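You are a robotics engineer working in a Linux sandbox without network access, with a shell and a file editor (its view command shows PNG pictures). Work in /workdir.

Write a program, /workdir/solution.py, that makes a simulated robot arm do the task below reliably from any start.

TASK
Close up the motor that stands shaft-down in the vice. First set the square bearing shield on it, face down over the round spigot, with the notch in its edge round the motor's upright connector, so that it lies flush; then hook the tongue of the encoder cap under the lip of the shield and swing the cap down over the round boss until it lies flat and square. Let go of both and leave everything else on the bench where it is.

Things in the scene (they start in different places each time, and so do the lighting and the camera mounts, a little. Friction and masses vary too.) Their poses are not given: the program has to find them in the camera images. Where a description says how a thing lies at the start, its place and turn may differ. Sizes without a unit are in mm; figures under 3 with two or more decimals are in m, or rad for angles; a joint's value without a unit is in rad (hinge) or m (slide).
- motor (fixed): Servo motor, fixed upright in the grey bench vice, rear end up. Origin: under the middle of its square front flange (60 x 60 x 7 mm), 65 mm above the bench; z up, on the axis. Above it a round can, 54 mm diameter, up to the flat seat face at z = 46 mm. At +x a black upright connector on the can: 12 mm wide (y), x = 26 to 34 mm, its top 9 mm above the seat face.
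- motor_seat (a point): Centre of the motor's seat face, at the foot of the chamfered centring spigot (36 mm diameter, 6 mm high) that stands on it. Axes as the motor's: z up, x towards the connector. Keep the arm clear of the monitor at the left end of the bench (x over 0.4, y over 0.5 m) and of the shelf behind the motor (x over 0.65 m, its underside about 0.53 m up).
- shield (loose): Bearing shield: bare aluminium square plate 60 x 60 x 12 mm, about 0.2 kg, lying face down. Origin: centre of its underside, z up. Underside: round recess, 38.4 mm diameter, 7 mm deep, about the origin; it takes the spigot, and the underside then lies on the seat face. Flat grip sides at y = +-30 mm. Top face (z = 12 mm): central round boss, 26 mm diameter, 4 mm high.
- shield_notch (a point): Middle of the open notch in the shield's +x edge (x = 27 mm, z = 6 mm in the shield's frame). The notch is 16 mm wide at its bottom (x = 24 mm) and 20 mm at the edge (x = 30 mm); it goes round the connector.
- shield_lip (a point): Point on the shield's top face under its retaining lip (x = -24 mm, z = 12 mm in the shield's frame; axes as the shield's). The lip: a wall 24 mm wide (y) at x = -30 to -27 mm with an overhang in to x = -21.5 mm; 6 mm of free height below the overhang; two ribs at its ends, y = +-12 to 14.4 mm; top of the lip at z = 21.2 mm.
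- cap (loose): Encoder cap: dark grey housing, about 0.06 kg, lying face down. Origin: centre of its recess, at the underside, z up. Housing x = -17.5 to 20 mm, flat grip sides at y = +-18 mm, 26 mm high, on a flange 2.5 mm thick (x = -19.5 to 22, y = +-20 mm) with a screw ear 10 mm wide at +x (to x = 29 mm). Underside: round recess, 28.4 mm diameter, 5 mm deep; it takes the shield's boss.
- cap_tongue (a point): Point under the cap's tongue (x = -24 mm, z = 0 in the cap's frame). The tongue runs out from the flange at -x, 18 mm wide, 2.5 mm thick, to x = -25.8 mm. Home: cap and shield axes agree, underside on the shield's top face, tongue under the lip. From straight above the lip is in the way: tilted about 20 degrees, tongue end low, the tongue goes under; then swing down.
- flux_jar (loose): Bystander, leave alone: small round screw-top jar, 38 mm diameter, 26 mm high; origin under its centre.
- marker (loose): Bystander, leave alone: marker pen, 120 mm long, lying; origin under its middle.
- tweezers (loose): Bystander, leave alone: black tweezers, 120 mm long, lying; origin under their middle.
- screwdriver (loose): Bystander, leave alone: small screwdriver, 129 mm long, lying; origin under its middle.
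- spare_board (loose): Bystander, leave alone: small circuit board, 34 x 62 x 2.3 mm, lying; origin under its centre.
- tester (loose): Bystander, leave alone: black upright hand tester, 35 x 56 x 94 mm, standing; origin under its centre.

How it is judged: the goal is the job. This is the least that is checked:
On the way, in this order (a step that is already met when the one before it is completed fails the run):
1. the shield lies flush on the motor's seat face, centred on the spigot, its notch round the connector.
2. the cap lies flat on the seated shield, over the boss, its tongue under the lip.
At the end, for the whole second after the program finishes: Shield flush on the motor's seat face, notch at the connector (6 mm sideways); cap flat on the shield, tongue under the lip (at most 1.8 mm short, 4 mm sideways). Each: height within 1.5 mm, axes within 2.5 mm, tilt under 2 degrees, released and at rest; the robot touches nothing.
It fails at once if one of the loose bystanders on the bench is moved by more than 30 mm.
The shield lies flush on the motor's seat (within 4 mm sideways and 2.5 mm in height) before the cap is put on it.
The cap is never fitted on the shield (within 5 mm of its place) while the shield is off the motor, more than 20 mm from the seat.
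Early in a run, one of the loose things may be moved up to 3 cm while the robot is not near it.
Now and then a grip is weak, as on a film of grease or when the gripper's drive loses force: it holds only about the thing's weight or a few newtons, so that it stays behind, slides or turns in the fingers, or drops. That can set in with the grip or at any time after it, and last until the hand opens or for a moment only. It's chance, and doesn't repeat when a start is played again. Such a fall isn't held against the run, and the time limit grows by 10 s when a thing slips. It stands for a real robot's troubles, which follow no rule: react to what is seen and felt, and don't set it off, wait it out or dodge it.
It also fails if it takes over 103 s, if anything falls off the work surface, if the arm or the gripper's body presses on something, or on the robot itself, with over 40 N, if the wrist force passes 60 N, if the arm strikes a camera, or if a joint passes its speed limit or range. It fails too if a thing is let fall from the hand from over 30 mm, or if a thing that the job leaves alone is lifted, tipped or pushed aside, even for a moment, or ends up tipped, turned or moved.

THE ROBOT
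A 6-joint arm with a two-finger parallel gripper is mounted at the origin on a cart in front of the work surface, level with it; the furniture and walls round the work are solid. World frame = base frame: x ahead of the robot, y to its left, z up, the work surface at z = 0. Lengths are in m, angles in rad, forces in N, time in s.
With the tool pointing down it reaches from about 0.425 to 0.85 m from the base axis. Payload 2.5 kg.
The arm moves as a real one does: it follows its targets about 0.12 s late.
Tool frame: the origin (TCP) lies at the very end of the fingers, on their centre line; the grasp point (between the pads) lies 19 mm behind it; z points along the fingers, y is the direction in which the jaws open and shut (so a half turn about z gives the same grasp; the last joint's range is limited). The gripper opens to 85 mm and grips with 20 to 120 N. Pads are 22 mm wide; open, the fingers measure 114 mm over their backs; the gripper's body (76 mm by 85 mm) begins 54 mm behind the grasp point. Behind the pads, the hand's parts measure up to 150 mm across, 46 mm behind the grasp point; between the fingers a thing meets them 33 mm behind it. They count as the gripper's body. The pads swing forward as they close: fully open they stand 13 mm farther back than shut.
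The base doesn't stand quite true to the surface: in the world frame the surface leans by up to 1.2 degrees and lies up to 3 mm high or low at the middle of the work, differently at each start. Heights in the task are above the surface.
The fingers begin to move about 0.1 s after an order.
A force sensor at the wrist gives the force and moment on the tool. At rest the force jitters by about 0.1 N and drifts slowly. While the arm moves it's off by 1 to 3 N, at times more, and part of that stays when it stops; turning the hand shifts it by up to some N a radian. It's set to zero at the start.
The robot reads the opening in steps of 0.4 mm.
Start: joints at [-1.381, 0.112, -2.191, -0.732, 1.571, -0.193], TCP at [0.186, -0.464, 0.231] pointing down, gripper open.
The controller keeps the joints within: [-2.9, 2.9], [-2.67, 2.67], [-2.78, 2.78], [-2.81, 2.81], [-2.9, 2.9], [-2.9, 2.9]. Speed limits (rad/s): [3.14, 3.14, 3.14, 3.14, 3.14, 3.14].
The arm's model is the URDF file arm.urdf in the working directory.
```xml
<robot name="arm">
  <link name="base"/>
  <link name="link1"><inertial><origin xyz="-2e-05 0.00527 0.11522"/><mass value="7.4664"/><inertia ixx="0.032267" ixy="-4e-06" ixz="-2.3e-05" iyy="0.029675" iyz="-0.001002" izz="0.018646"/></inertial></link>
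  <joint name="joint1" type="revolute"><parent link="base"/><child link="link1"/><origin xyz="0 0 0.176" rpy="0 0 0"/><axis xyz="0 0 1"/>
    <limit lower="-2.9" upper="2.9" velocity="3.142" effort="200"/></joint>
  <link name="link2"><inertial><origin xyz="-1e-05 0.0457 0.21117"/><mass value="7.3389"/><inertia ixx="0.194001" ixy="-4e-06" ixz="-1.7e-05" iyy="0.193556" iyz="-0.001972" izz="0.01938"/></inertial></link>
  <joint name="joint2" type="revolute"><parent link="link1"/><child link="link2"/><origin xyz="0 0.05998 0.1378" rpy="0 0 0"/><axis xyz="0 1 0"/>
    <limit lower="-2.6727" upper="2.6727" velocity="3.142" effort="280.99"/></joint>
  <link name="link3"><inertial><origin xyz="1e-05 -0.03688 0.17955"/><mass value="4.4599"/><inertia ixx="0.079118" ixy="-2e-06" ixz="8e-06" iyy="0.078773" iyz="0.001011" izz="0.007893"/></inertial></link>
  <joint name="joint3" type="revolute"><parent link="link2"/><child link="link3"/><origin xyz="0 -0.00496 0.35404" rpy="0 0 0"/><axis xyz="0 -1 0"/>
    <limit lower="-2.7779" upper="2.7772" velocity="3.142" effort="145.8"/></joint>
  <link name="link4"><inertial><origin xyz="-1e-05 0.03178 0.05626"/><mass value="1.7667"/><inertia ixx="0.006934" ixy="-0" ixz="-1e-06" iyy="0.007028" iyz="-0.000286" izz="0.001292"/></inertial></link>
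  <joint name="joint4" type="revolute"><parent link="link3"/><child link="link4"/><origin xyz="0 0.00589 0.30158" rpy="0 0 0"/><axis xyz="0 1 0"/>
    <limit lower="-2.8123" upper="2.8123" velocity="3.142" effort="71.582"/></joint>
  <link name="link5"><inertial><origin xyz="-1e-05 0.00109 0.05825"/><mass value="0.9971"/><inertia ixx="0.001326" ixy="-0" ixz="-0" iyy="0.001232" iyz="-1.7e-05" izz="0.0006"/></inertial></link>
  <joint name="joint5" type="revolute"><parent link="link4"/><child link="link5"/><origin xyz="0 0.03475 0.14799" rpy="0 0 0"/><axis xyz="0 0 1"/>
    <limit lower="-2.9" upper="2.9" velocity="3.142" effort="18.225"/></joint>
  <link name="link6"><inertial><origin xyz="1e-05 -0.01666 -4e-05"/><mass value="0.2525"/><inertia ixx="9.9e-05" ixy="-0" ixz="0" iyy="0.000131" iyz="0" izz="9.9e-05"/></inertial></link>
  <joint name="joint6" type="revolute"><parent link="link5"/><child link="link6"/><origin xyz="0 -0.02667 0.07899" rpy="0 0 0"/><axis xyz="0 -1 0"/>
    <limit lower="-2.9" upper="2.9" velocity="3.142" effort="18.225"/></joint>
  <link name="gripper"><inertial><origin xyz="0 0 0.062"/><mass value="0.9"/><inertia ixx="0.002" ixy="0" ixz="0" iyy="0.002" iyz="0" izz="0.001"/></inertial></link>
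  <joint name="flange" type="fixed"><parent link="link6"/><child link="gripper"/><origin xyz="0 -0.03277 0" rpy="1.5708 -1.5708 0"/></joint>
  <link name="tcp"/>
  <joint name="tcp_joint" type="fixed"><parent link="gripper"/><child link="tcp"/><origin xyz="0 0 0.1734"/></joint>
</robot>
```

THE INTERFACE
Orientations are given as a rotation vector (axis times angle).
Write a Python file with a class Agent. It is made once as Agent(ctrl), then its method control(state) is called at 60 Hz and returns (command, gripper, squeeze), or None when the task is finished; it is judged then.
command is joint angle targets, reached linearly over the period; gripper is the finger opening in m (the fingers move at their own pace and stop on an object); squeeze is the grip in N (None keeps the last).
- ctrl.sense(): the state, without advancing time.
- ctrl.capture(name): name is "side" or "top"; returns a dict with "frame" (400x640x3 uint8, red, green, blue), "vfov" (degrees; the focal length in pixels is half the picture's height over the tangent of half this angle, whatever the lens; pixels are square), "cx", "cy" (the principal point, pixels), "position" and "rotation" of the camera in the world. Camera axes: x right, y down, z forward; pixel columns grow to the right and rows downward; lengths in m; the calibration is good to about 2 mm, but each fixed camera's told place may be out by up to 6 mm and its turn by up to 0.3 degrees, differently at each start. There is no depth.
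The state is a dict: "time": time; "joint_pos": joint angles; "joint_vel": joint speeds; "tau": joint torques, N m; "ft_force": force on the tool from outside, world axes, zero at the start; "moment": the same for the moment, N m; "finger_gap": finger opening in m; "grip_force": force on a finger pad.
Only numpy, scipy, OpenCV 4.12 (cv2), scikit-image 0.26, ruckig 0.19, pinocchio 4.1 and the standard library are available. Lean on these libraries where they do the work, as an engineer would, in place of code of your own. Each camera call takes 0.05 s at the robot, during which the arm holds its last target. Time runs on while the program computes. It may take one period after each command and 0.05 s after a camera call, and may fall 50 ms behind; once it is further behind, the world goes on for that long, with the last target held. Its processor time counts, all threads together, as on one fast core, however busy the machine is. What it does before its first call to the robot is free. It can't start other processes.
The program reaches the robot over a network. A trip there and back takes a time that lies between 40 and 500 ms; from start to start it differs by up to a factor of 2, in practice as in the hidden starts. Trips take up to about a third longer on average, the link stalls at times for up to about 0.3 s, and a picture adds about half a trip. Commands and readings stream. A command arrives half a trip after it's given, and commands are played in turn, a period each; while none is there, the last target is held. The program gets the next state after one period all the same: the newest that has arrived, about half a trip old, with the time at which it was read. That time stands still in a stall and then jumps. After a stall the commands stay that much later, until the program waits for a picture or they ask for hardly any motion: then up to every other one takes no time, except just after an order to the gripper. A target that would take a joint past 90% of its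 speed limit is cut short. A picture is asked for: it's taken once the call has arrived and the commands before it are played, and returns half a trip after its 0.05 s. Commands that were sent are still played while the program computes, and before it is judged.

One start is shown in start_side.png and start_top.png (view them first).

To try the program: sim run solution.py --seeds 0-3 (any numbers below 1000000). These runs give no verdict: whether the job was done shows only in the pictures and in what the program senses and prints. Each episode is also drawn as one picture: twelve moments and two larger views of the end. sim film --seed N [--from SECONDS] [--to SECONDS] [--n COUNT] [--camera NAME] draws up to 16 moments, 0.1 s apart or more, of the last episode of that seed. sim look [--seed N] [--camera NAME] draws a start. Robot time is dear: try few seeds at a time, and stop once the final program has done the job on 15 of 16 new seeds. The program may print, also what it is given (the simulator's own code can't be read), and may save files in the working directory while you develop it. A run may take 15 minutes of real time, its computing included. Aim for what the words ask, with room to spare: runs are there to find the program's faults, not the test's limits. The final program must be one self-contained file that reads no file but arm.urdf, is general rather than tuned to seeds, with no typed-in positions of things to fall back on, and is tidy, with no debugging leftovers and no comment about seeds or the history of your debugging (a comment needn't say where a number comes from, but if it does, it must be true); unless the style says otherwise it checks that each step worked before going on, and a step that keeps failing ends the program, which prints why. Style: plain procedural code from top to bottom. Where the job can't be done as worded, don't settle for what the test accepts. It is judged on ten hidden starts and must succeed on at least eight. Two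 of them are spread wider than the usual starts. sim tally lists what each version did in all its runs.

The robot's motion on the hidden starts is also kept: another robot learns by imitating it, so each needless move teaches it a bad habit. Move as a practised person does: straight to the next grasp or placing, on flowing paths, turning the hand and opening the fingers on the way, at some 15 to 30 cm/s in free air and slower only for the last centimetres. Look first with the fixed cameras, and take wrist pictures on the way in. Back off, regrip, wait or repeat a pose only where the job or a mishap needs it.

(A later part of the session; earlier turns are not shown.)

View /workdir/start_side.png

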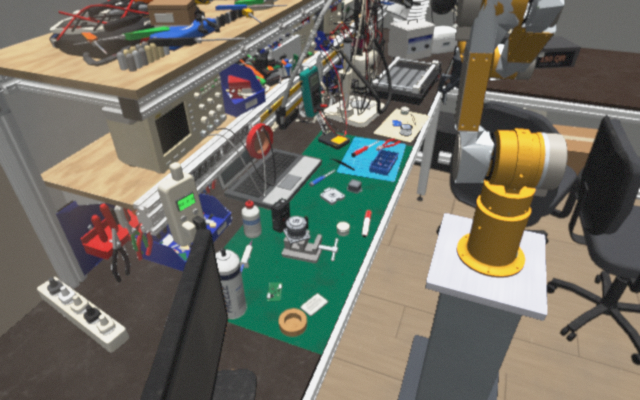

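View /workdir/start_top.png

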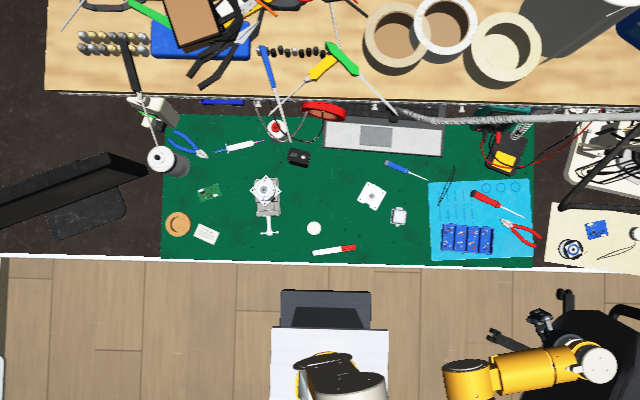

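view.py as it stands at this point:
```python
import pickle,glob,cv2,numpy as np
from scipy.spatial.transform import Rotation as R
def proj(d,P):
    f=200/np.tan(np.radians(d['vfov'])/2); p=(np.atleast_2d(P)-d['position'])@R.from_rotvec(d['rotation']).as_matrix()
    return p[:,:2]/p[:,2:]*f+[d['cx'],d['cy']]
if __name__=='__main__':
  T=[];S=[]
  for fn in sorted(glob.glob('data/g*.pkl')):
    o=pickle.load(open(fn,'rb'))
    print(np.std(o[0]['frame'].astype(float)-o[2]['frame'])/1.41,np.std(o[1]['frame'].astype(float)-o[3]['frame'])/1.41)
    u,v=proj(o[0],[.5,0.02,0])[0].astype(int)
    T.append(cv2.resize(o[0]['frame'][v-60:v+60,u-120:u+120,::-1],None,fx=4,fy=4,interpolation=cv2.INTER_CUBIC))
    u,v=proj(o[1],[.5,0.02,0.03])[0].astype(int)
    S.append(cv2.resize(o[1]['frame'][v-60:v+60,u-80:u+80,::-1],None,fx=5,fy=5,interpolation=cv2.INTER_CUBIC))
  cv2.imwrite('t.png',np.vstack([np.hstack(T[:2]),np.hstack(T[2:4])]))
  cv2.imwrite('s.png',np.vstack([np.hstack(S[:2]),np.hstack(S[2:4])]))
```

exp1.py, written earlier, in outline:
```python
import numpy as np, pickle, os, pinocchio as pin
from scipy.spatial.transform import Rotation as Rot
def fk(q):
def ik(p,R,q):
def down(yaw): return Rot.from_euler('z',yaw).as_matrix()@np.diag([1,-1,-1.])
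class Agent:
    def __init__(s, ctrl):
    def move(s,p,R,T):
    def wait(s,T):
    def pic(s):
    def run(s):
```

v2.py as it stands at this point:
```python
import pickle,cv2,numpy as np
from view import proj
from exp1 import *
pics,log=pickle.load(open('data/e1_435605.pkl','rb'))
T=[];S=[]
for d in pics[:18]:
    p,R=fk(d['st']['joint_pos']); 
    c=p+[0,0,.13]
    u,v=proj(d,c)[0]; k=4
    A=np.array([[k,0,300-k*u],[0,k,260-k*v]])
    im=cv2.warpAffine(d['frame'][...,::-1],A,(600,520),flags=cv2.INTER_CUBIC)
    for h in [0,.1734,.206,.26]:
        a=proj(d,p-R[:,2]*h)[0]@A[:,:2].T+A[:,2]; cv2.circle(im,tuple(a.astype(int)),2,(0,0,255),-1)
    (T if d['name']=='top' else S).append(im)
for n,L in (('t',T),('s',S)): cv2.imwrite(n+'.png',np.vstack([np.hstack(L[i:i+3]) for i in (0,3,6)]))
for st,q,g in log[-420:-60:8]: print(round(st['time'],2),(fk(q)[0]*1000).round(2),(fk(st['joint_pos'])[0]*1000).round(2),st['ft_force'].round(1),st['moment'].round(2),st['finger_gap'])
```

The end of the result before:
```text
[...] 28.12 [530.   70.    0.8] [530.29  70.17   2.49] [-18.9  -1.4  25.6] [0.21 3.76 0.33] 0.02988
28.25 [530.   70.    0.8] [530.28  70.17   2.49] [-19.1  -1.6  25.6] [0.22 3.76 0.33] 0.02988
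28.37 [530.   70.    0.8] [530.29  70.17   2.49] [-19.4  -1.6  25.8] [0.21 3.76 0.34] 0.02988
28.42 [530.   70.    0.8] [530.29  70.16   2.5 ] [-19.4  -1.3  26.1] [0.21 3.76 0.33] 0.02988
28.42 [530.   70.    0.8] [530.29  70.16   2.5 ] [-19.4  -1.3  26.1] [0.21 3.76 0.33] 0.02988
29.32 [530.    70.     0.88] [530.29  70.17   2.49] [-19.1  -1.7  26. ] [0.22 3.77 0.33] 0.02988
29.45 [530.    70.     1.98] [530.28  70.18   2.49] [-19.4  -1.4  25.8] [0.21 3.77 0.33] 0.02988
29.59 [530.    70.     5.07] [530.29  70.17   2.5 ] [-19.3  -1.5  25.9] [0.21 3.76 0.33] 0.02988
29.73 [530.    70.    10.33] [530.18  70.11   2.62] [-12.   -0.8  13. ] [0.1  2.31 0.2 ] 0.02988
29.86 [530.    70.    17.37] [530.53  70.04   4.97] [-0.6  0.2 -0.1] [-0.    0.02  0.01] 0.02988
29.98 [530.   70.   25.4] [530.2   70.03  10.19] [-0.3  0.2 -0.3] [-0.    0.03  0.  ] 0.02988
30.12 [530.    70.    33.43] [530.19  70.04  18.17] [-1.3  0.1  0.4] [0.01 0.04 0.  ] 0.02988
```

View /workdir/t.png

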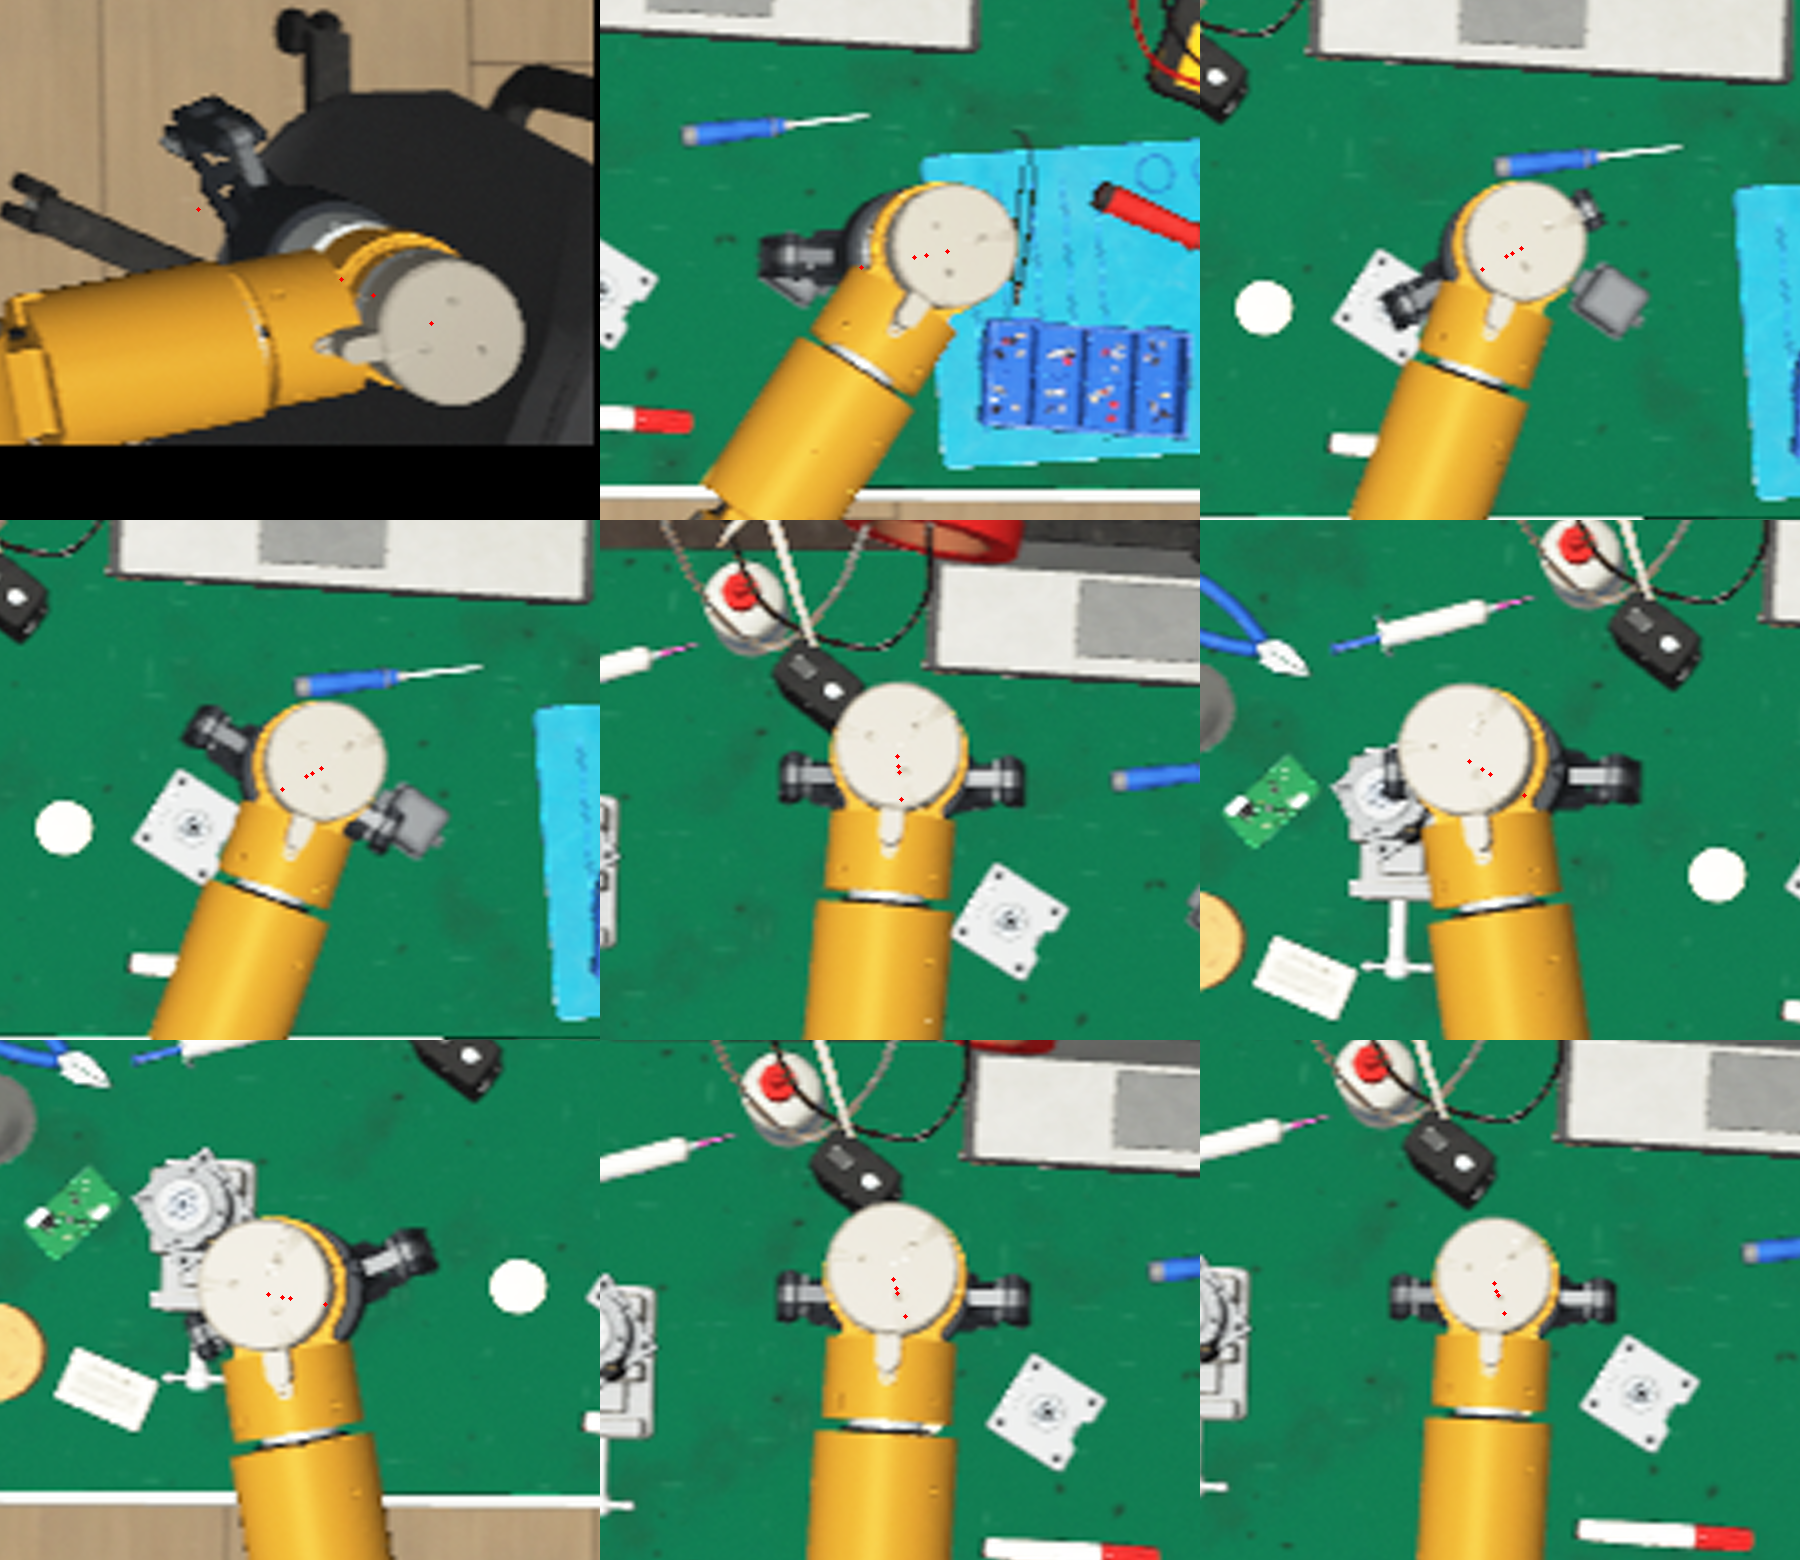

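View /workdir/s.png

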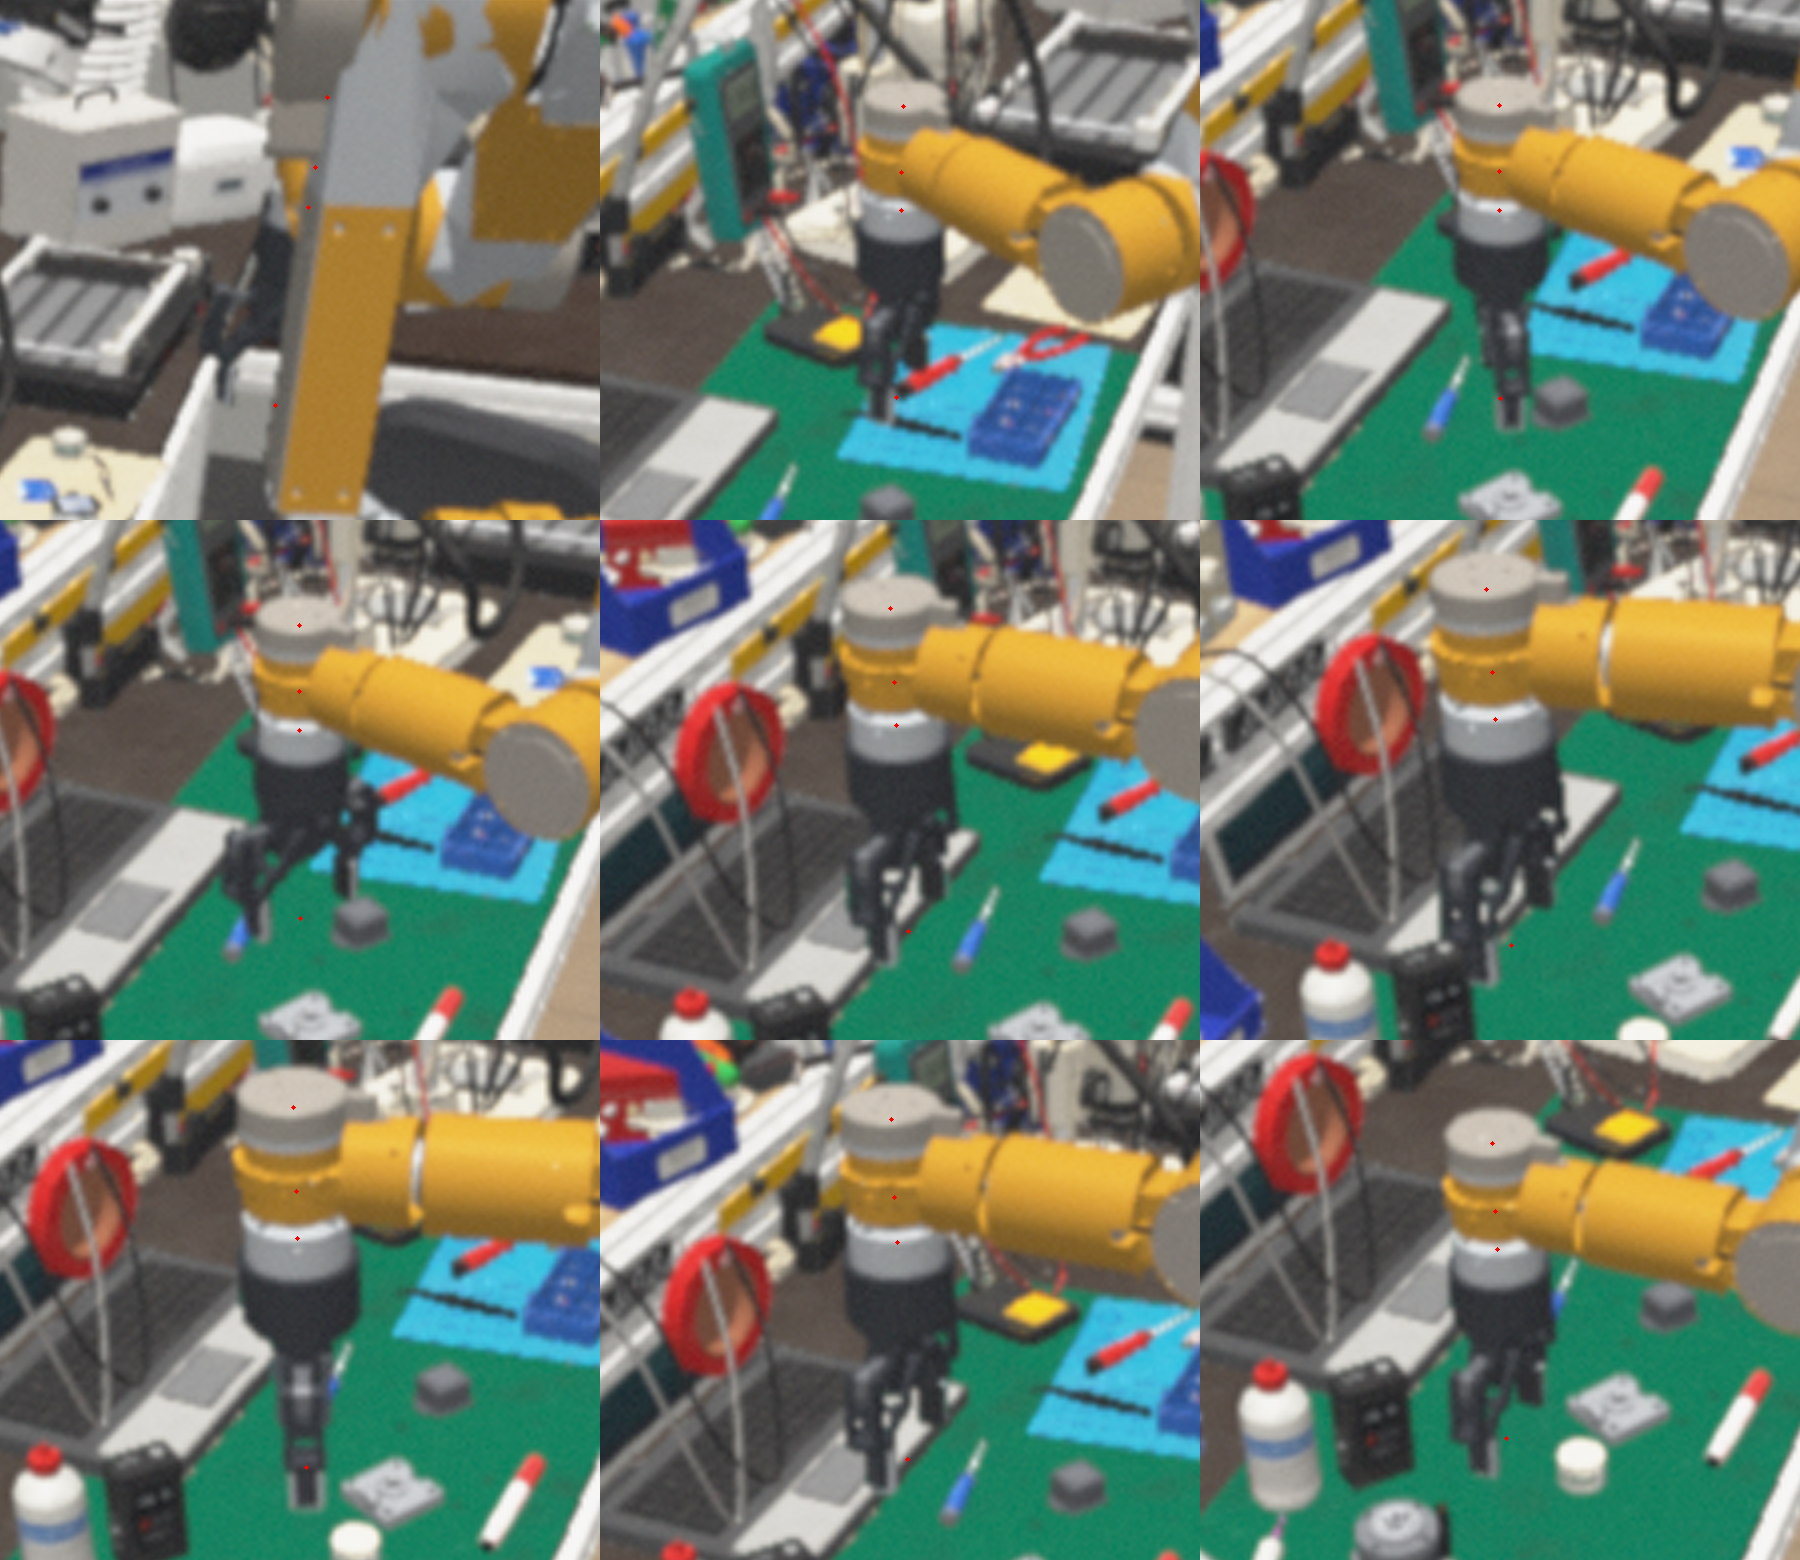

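```bash
cd /workdir; cat > v3.py <<'E'
import pickle,glob,cv2,numpy as np
from view import proj
from scipy.spatial.transform import Rotation as R
def back(d,uv,z):
    f=200/np.tan(np.radians(d['vfov'])/2); r=R.from_rotvec(d['rotation']).as_matrix()@[(uv[0]-d['cx'])/f,(uv[1]-d['cy'])/f,1]
    return d['position']+r*(z-d['position'][2])/r[2]
mot=[(80,196),(1137-960,245),(150,822-480),(1024-960,647-480)]
rows=[[],[],[]]
for fn,m in zip(sorted(glob.glob('data/g*.pkl')),mot):
    o=pickle.load(open(fn,'rb'))
    u,v=proj(o[0],[.5,0.02,0])[0].astype(int)
    P=back(o[0],(u-120+m[0]/4-.4,v-60+m[1]/4-.4),.117);print(P)
    for r,d,fl in ((0,o[0],cv2.INTER_NEAREST),(1,o[0],cv2.INTER_CUBIC),(2,o[1],cv2.INTER_CUBIC)):
        a,b=proj(d,P-[0,0,.015])[0];k=11
        rows[r].append(cv2.warpAffine(d['frame'][...,::-1],np.array([[k,0,240-k*a],[0,k,240-k*b]]),(480,480),flags=fl))
cv2.imwrite('t.png',np.vstack([np.hstack(r) for r in rows]))
E
python3 v3.py
```

View /workdir/t.png

```text
[0.52512018 0.27770453 0.117     ]
[0.49905047 0.21831623 0.117     ]
[0.43282117 0.23424965 0.117     ]
[0.55095653 0.28641639 0.117     ]
```

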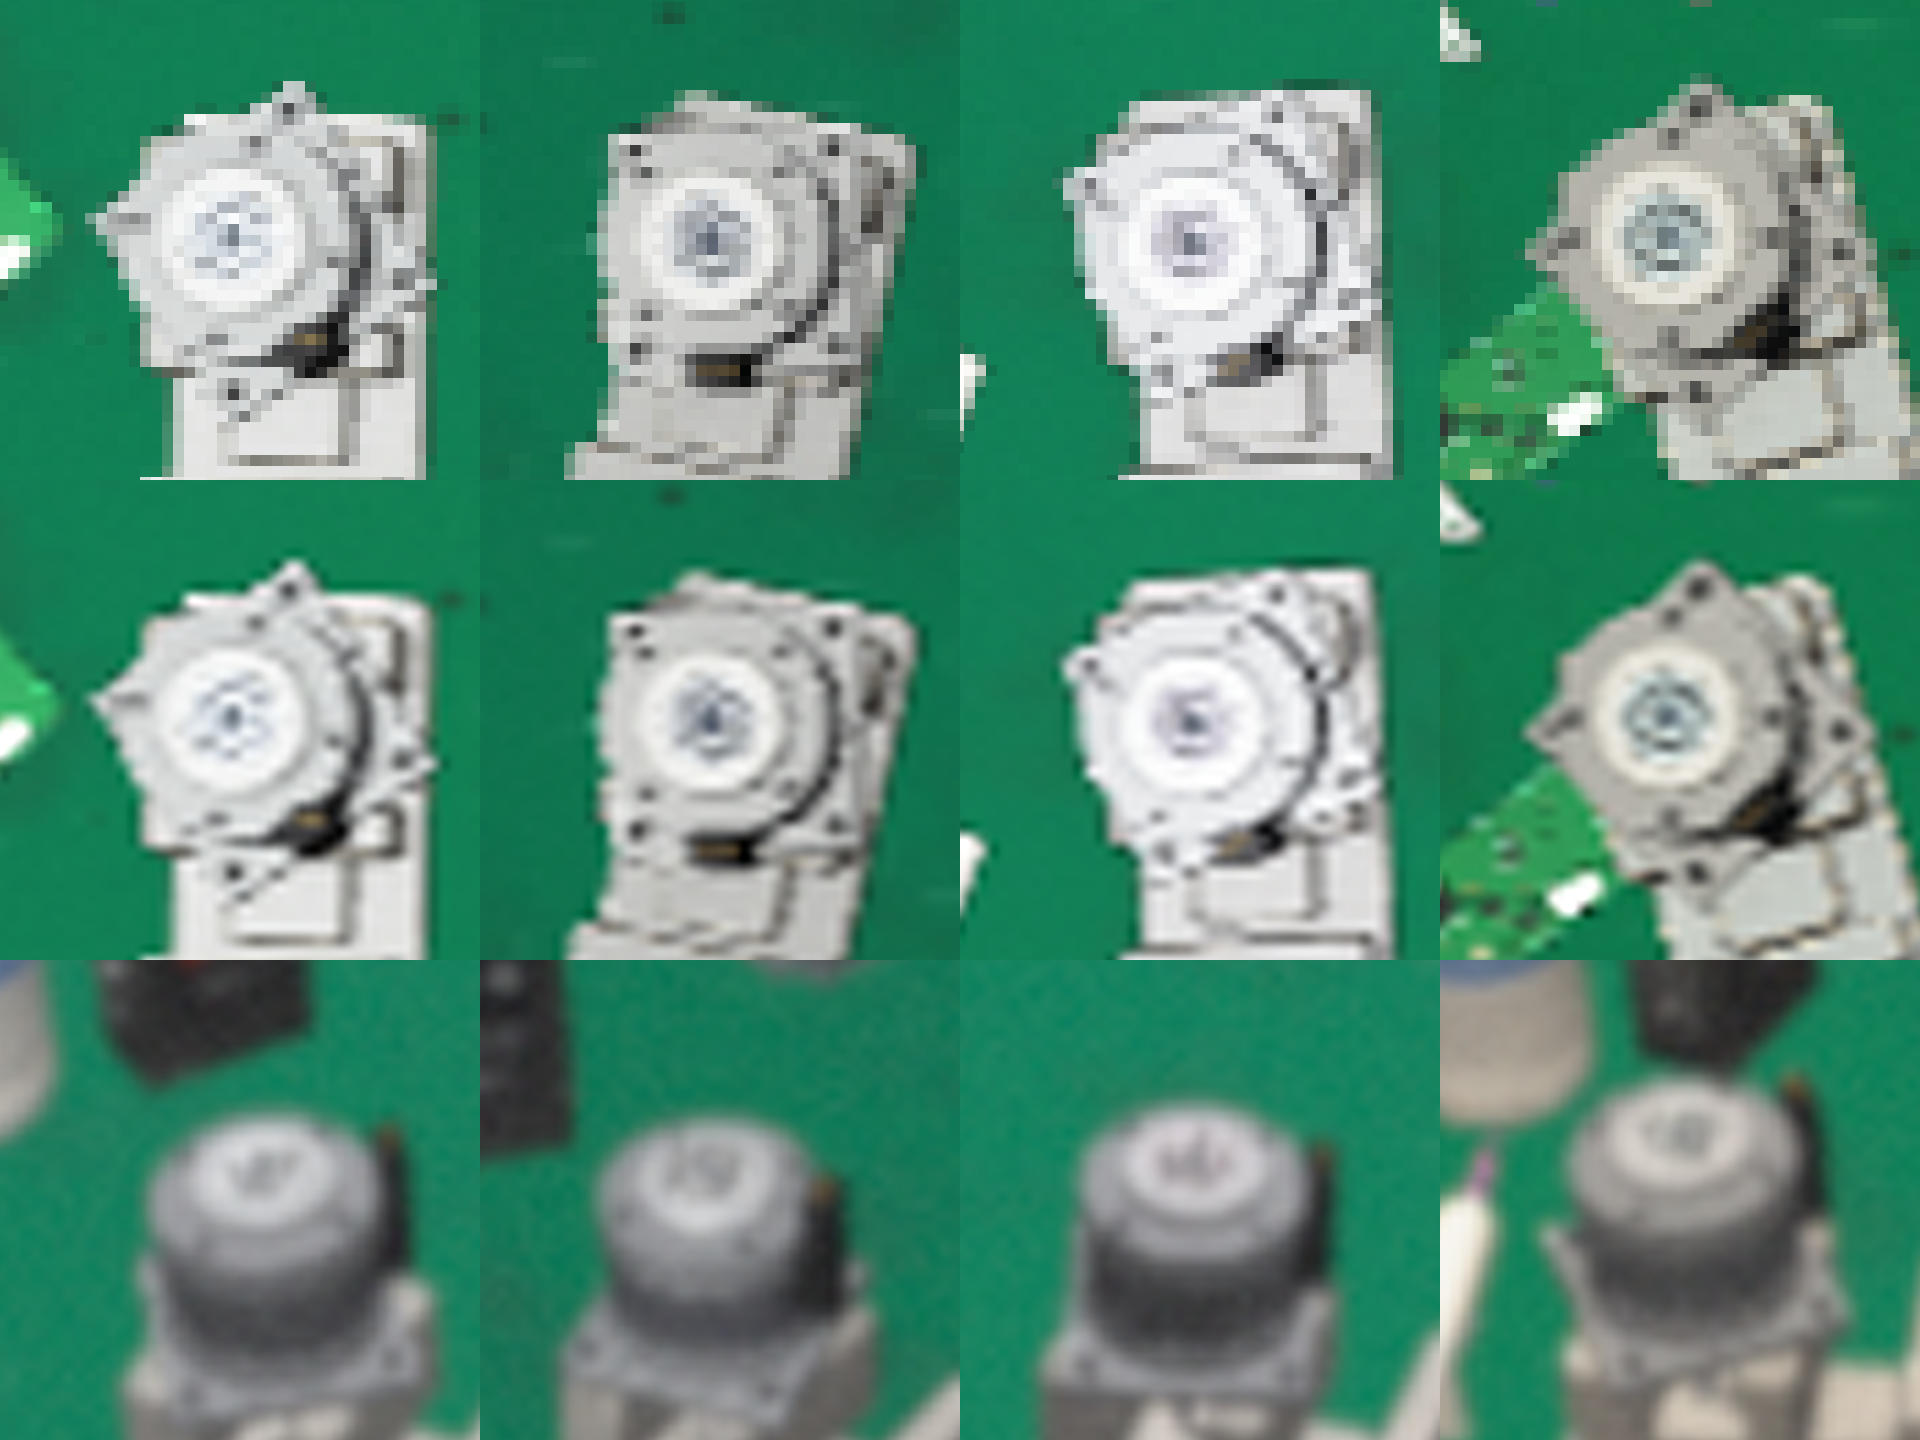

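```bash
cd /workdir; cat > v4.py <<'E'
import pickle,cv2,numpy as np
from view import proj
from exp1 import *
from scipy.optimize import least_squares
from scipy.ndimage import map_coordinates
pics,log=pickle.load(open('data/e1_435605.pkl','rb'))
obs=[]
for d in pics[:18:2]:
    p,R=fk(d['st']['joint_pos']); c=p-R[:,2]*.272
    uv=proj(d,c)[0]; r0=np.linalg.norm(proj(d,c+[.034,0,0])[0]-uv); r=r0
    im=d['frame'].astype(float)
    for it in range(4):
        a=np.linspace(0,2*np.pi,72,endpoint=False); n=np.c_[np.cos(a),np.sin(a)]
        s=np.arange(-5,5,.1); P=uv+n[:,None]*(r+s)[None,:,None]
        g=im.min(2); v=map_coordinates(g,[P[...,1],P[...,0]],order=1); top=np.median(v[:,0])
        k=np.argmax(v<top*.75,1); E=P[np.arange(72),k][k>0]
        f=least_squares(lambda x:np.linalg.norm(E-x[:2],axis=1)-x[2],np.r_[uv,r],loss='cauchy',f_scale=.2); uv=f.x[:2]; r=f.x[2]
    print(p.round(3),(uv-proj(d,c)[0]).round(2),r/r0*34,np.median(abs(f.fun)),top); obs.append((d,p,R,uv))
def res(x):
    o=[]
    for d,p,R,uv in obs:
        e=dict(d); e['position']=d['position']+x[:3]; e['rotation']=(Rot.from_rotvec(x[3:6])*Rot.from_rotvec(d['rotation'])).as_rotvec()
        w=proj(e,p-R[:,2]*x[6])[0]-[d['cx'],d['cy']]
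        o+=list(w*(1+x[7]*(w@w)/543**2)+[d['cx'],d['cy']]-uv)
    return np.r_[np.array(o)/.1,x[:3]/.0035,x[3:6]/.003,x[7]/K]
for K in (1e-5,1):
  f=least_squares(res,[0,0,0,0,0,0,.27,0],x_scale=.01); print(f.x.round(4),(f.fun[:18]*.1).round(2))
S=[]
for d in pics[3:18:2][::2]:
    p,R=fk(d['st']['joint_pos']); u,v=proj(d,p+[-.03,0,.15])[0]; k=8
    A=np.array([[k,0,240-k*u],[0,k,500-k*v]]); im=cv2.warpAffine(d['frame'][...,::-1],A,(480,1000),flags=cv2.INTER_CUBIC)
    for h in np.arange(0,.29,.01):
        c=p-R[:,2]*h; t=d['position']-c; t[2]=0; t/=np.linalg.norm(t)
        a=proj(d,c+t*.037)[0]@A[:,:2].T+A[:,2]; cv2.circle(im,tuple(a.astype(int)),2,(0,0,255),-1)
        if round(h*100)%2==0: cv2.putText(im,str(round(h*1000)),tuple(a.astype(int)+[5,4]),0,.4,(0,0,255))
    S.append(im)
cv2.imwrite('s.png',np.hstack(S))
E
python3 v4.py
```

View /workdir/s.png

```text
[ 0.186 -0.463  0.23 ] [1.35 0.44] 31.644533944458352 0.20897904381730825 171.0969329005672
[ 0.48 -0.2   0.1 ] [ 0.7  -1.34] 31.496448219319035 0.10009782184023663 206.85339400811495
[ 0.5  -0.08  0.06] [ 0.29 -1.65] 31.265505017869458 0.09774354884212144 216.9256682238552
[ 0.5  -0.08  0.06] [ 0.26 -1.65] 31.295819832482167 0.08717750534217394 216.86401657413995
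[0.55 0.05 0.13] [ 0.02 -2.3 ] 31.208436206611996 0.08409712216016807 222.31077983137078
[0.52 0.18 0.17] [-0.63 -2.67] 31.183563802030044 0.10082552854462712 227.0
[0.46 0.18 0.17] [-0.83 -2.44] 31.142658296461697 0.09970040726025609 229.71479991931312
[0.53 0.07 0.17] [-0.18 -2.39] 31.215143112488995 0.08833455153031622 223.11454901496109
[0.53 0.07 0.02] [-0.13 -1.98] 31.143337783816875 0.09736566494750143 224.94760890649022
[-0.0041 -0.0003 -0.     -0.0003 -0.0004  0.005   0.2802 -0.    ] [ 0.01  0.03 -0.04 -0.04 -0.02 -0.01  0.   -0.02 -0.05  0.    0.02  0.03
  0.06  0.04  0.03 -0.   -0.01 -0.04]
[-0.0043 -0.0003  0.     -0.0003 -0.0006  0.005   0.2807 -0.0015] [-0.01  0.01  0.   -0.03 -0.   -0.    0.02 -0.01 -0.05 -0.   -0.01  0.03
  0.03  0.04  0.02 -0.01 -0.01 -0.03]
```

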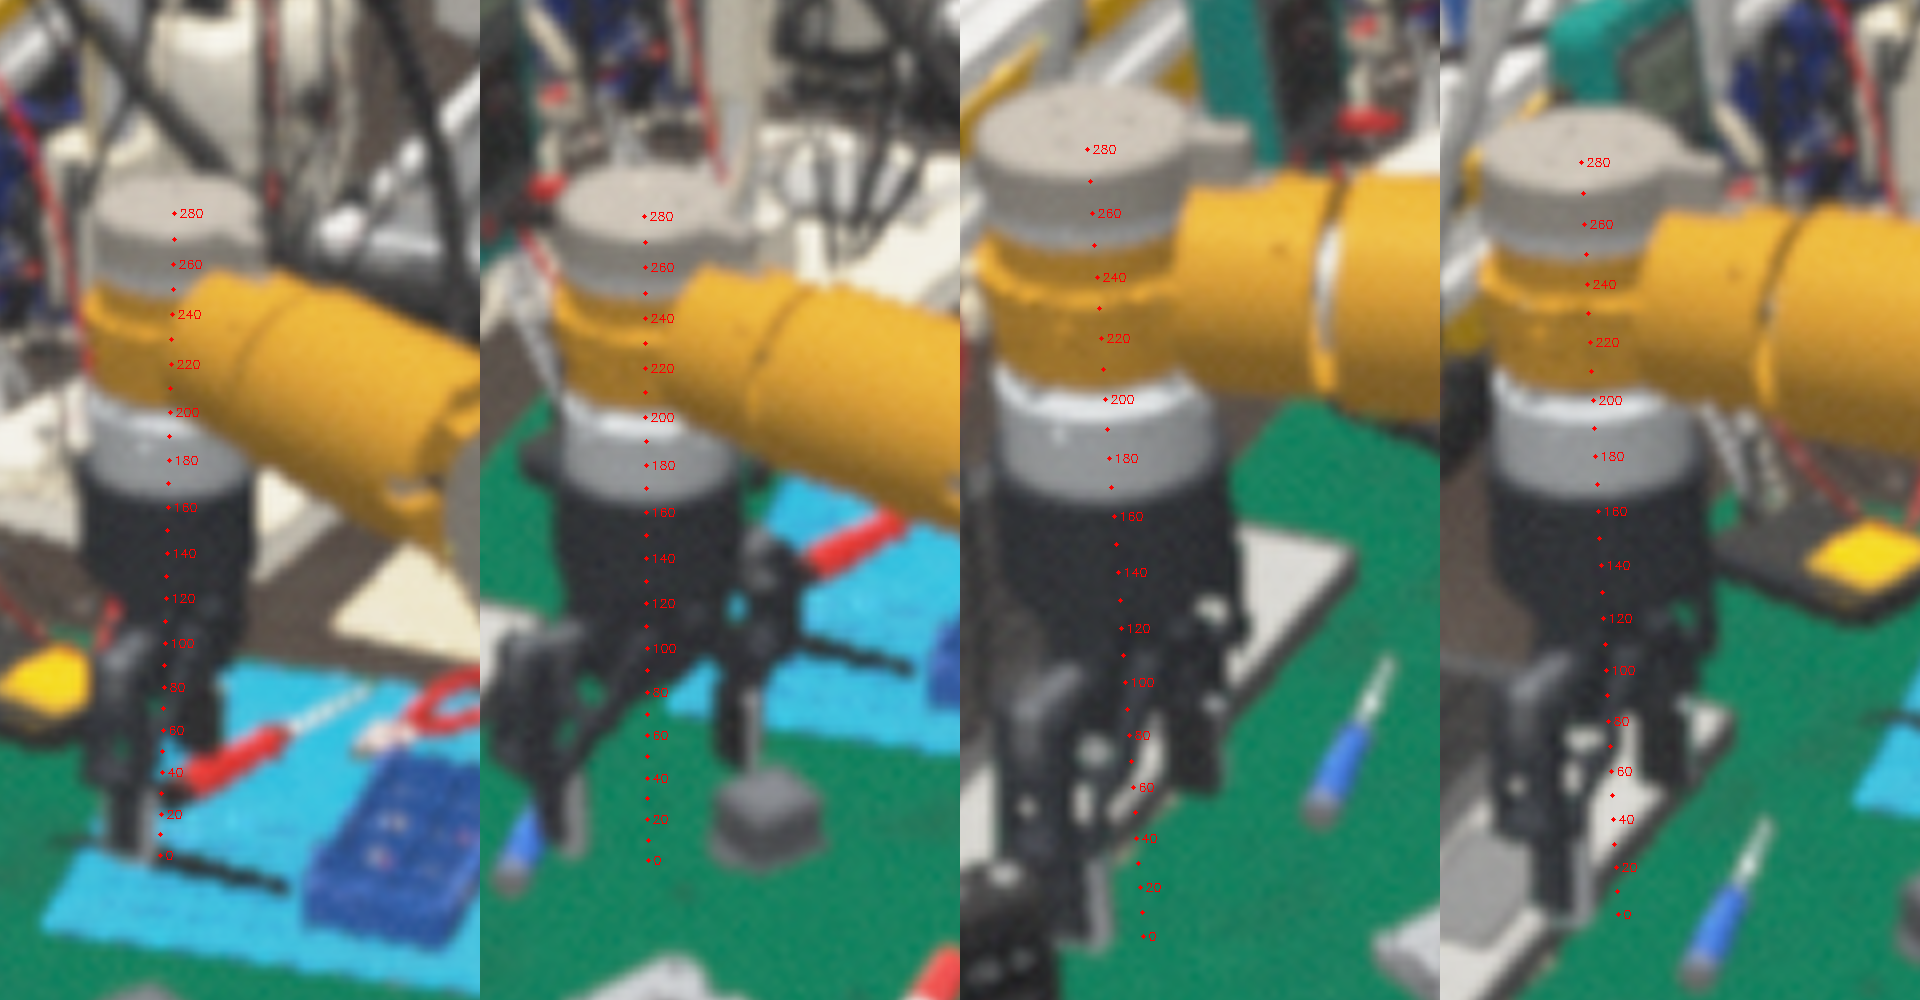

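```bash
cd /workdir; cat > vis.py <<'E'
import cv2
import numpy as np
import pinocchio as pin
from scipy import ndimage
from scipy.optimize import least_squares
from scipy.special import expit

MM = 1e-3
def pose(x=0.0, y=0.0, z=0.0, yaw=0.0, pitch=0.0):
    return pin.SE3(pin.rpy.rpyToMatrix(0.0, pitch, yaw), np.array([x, y, z], float))
def yaw_of(T):
    return np.arctan2(T.rotation[1, 0], T.rotation[0, 0])

def disc(radius, z, x=0.0, y=0.0):
    a = np.linspace(0, 2 * np.pi, 20 if radius > 5 else 8, endpoint=False)
    return np.c_[x + radius * np.cos(a), y + radius * np.sin(a), np.full(a.size, z)] * MM
def plate(x0, x1, half, z):
    return np.array([[x0, -half, z], [x1, -half, z], [x1, half, z], [x0, half, z]]) * MM
def drum(radius, z0, z1):
    return np.vstack([disc(radius, z0), disc(radius, z1)])
def block(x0, x1, half, z0, z1):
    return np.vstack([plate(x0, x1, half, z0), plate(x0, x1, half, z1)])
def corners(radius, z, offset):
    return [disc(radius, z, x, y) for x in (-offset, offset) for y in (-offset, offset)]

def picture(d):
    return dict(name=d['name'],image=d['frame'].astype(np.float32), focal=200/np.tan(np.radians(d['vfov'])/2), centre=np.array([d['cx'],d['cy']]),
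       pose=pin.SE3(pin.exp3(np.array(d['rotation'])),np.array(d['position'])))
def project(view, points):
    p = (points - view['pose'].translation) @ view['pose'].rotation
    return p[..., :2] / p[..., 2:] * view['focal'] + view['centre']
def on_level(view, pixel, z):
    ray = view['pose'].rotation @ np.r_[(pixel - view['centre']) / view['focal'], 1.0]
    return view['pose'].translation + ray * (z - view['pose'].translation[2]) / ray[2]

BLUR={'top':.25,'side':.5}
def outlines(view, model, T):
    return [(colour, cv2.convexHull(project(view, points @ T.rotation.T + T.translation).astype(np.float32))[:, 0]) for colour, points in model]
def render(view, model, T, pixels, blur):
    shares = {}
    clear = np.ones(pixels.shape[1], np.float32)
    for colour, hull in reversed(outlines(view, model, T)):
        edge = np.roll(hull, -1, 0) - hull
        normal = edge[:, ::-1] * np.float32([1, -1]) / (np.hypot(*edge.T)[:, None] + 1e-9)
        outside = (normal @ pixels - (normal * hull).sum(1)[:, None]).max(0)
        cover = clear * expit(-outside / blur)
        shares[colour] = shares.get(colour, 0) + cover
        clear = clear - cover
    return np.array(list(shares.values())).T, clear
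WHITEN=np.float32([[1/3,1/3,1/3],[1,-1,0],[.5,.5,-1]]).T
def patch(view, model, T, margin):
    hulls = [h for _, h in outlines(view, model, T)]
    low = np.maximum(np.vstack(hulls).min(0).astype(int) - 8, 0)
    high = np.vstack(hulls).max(0).astype(int) + 9
    image = view['image'][low[1]:high[1], low[0]:high[0]] @ WHITEN
    inside = np.zeros(image.shape[:2], np.uint8)
    for hull in hulls:
        cv2.fillConvexPoly(inside, np.int32((hull - low) * 16), 1, shift=4)
    near = ndimage.distance_transform_edt(inside == 0) <= margin
    rows, cols = ndimage.distance_transform_edt(near, return_distances=False, return_indices=True)
    pixels = np.float32(np.argwhere(near)[:, ::-1] + low).T
    return pixels, image[near], image[rows[near], cols[near]]
def misfit(view, model, T, pixels, seen, behind, weight, blur, full=False):
    shares, clear = render(view, model, T, pixels, blur)
    rest = seen - clear[:, None] * behind
    A = (shares * weight).astype(float)
    colours = np.linalg.solve(A.T @ A + 1e-3 * np.eye(A.shape[1]), A.T @ (rest * weight))
    return rest - shares @ colours
def moved(T, step):
    return pin.SE3(pin.exp3(step[3:] / 30) @ T.rotation, T.translation + step[:3] * MM)
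def fit(views, model, T, freedom, margins=(3.5,2.2,2.2)):
    for margin in margins:
        patches = [patch(v, model, T, margin) for v in views]
        blurs=[BLUR[v['name']]*(2 if margin>3 else 1) for v in views]
        weights = [np.ones((len(p[1]), 1)) for p in patches]
        def errors(x):
            U = moved(T, x @ freedom)
            return [misfit(v, model, U, *p, w,b) for v, p, w,b in zip(views, patches, weights,blurs)]
        x=np.zeros(len(freedom))
        if margin<3: weights = [1 / np.sqrt(1 + (e ** 2).sum(1, keepdims=True) / 25 ** 2) for e in errors(x)]
        f = least_squares(lambda x: np.vstack([e * w for e, w in zip(errors(x-1), weights)]).ravel(), x+1, diff_step=.03, max_nfev=4, ftol=3e-3, method='trf')
        T = moved(T, (f.x-1) @ freedom)
    return T, np.sqrt(np.mean(f.fun ** 2))
def across(view,T):
    ray=T.translation-view['pose'].translation
    return np.c_[np.linalg.svd(ray[None])[2][1:],np.zeros((2,3))]
YAW=np.eye(6)[5:]
def show(view,model,T,k=8,size=400):
    px,seen,beh=patch(view,model,T,2.2)
    e=misfit(view,model,T,px,seen,beh,np.ones((len(seen),1)),BLUR[view['name']])
    im=view['image'].copy(); im[px[1].astype(int),px[0].astype(int)]=(seen-e)@np.linalg.inv(WHITEN)
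    u,v=px.mean(1); A=np.array([[k,0,size/2-k*u],[0,k,size/2-k*v]],float)
    return np.vstack([cv2.warpAffine(np.clip(i,0,255).astype(np.uint8)[...,::-1],A,(size,size),flags=cv2.INTER_CUBIC) for i in (view['image'],im)])
E
cat > v5.py <<'E'
import pickle,time
from vis import *
from exp1 import fk,M,D
pics,log=pickle.load(open('data/e1_435605.pkl','rb'))
def tube(r,x0,x1):
    return drum(r,x0,x1)[:,[2,0,1]]
# frame: on joint 6's axis where joint 5's axis crosses it; x outwards along the wrist tube, z up
def wrist_pose(q):
    fk(q); T=D.oMi[5]; R=T.rotation
    return pin.SE3(np.c_[R[:,2],R[:,0],R[:,1]],T.act(np.array([0,0,.07899])))
def model(p):
    return [('black',drum(p[0],p[1],p[2])),('ring',drum(p[3],p[2],p[4])),('ringtop',disc(p[3],p[4])),('collar',drum(p[5],p[6],p[7])),('collartop',disc(p[5],p[7])),('neck',drum(p[8],p[7],p[9])),
     ('steel',drum(31,p[9],p[10])),('side',drum(31,p[10],p[14])),('disc',disc(31,p[14])),('tube',tube(p[11],-130,-p[12])),('tube2',np.vstack([t:=tube(p[11],-130,-p[12])])[t[:,2]>p[13]*MM])]
V=[picture(d) for d in pics[3:18:2]]; Ts=[wrist_pose(d['st']['joint_pos']) for d in pics[3:18:2]]
print(Ts[0],fk(pics[3]['st']['joint_pos']))
p0=np.array([42,-100,-66,38,-38,35,-28,4,31,15,22,34,28,0,47.3])
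cam=np.zeros(6)
def views(c):
    return [dict(v,pose=pin.SE3(pin.exp3(c[3:]*MM)@v['pose'].rotation,v['pose'].translation+c[:3]*MM)) for v in V]
x=np.r_[p0,cam]
for it in range(4):
    P=[patch(v,model(x[:15]),T,2.2) for v,T in zip(views(x[15:]),Ts)]
    def r(x): return np.r_[np.vstack([misfit(v,model(np.r_[x[:13],0,47.3]),T,*p,np.ones((len(p[1]),1)),.5) for v,T,p in zip(views(x[15:]),Ts,P)]).ravel(),x[15:]*3,(x[:15]-p0)]
    f=least_squares(lambda y:r(y-100),x+100,diff_step=1e-3,loss='soft_l1',f_scale=12,max_nfev=8); x=f.x-100; print(x.round(1),f.cost)
cv2.imwrite('s.png',np.hstack([show(v,model(x),T,5,440) for v,T in list(zip(views(x[15:]),Ts))[::2]]))
E
OMP_NUM_THREADS=1 python3 v5.py
```

View /workdir/s.png

```text
  R =
    0.836557      0.54788 -5.69789e-05
    -0.54788     0.836557 -2.49272e-07
 4.75295e-05  3.14262e-05            1
  p =  0.479994 -0.200009  0.332853
 (array([ 0.48000728, -0.2000086 ,  0.10001275]), array([[ 9.99999998e-01, -1.02935754e-05,  5.69789712e-05],
       [-1.02937989e-05, -1.00000000e+00,  3.92247746e-06],
       [ 5.69789309e-05, -3.92306398e-06, -9.99999998e-01]]))
[ 38.6 -99.7 -63.7  33.2 -36.4  34.9 -23.9   5.5  30.6  19.   42.5  32.2
  35.3   0.   47.3 -13.9   7.7  17.7   5.5  -5.1   5.7] 3769447.42478095
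[  37.7 -102.4  -61.6   32.8  -34.5   34.6  -22.1    6.6   30.2   20.6
   44.9   33.5   35.     0.    47.3   -7.3    3.8   11.2    1.    -4.9
    2.4] 2608581.680533187
[ 3.750e+01 -1.031e+02 -6.090e+01  3.280e+01 -3.390e+01  3.460e+01
 -2.150e+01  7.200e+00  3.020e+01  2.110e+01  4.660e+01  3.420e+01
  3.510e+01  0.000e+00  4.730e+01 -5.200e+00  1.900e+00  1.010e+01
  1.000e-01 -3.600e+00  2.200e+00] 2789883.5345358
[  37.4 -102.9  -60.5   32.8  -33.5   34.6  -21.1    7.5   30.2   21.5
   48.4   34.4   35.     0.    47.3   -4.8    1.7    9.9    0.2   -4.6
    1.5] 2875972.1944967825
```

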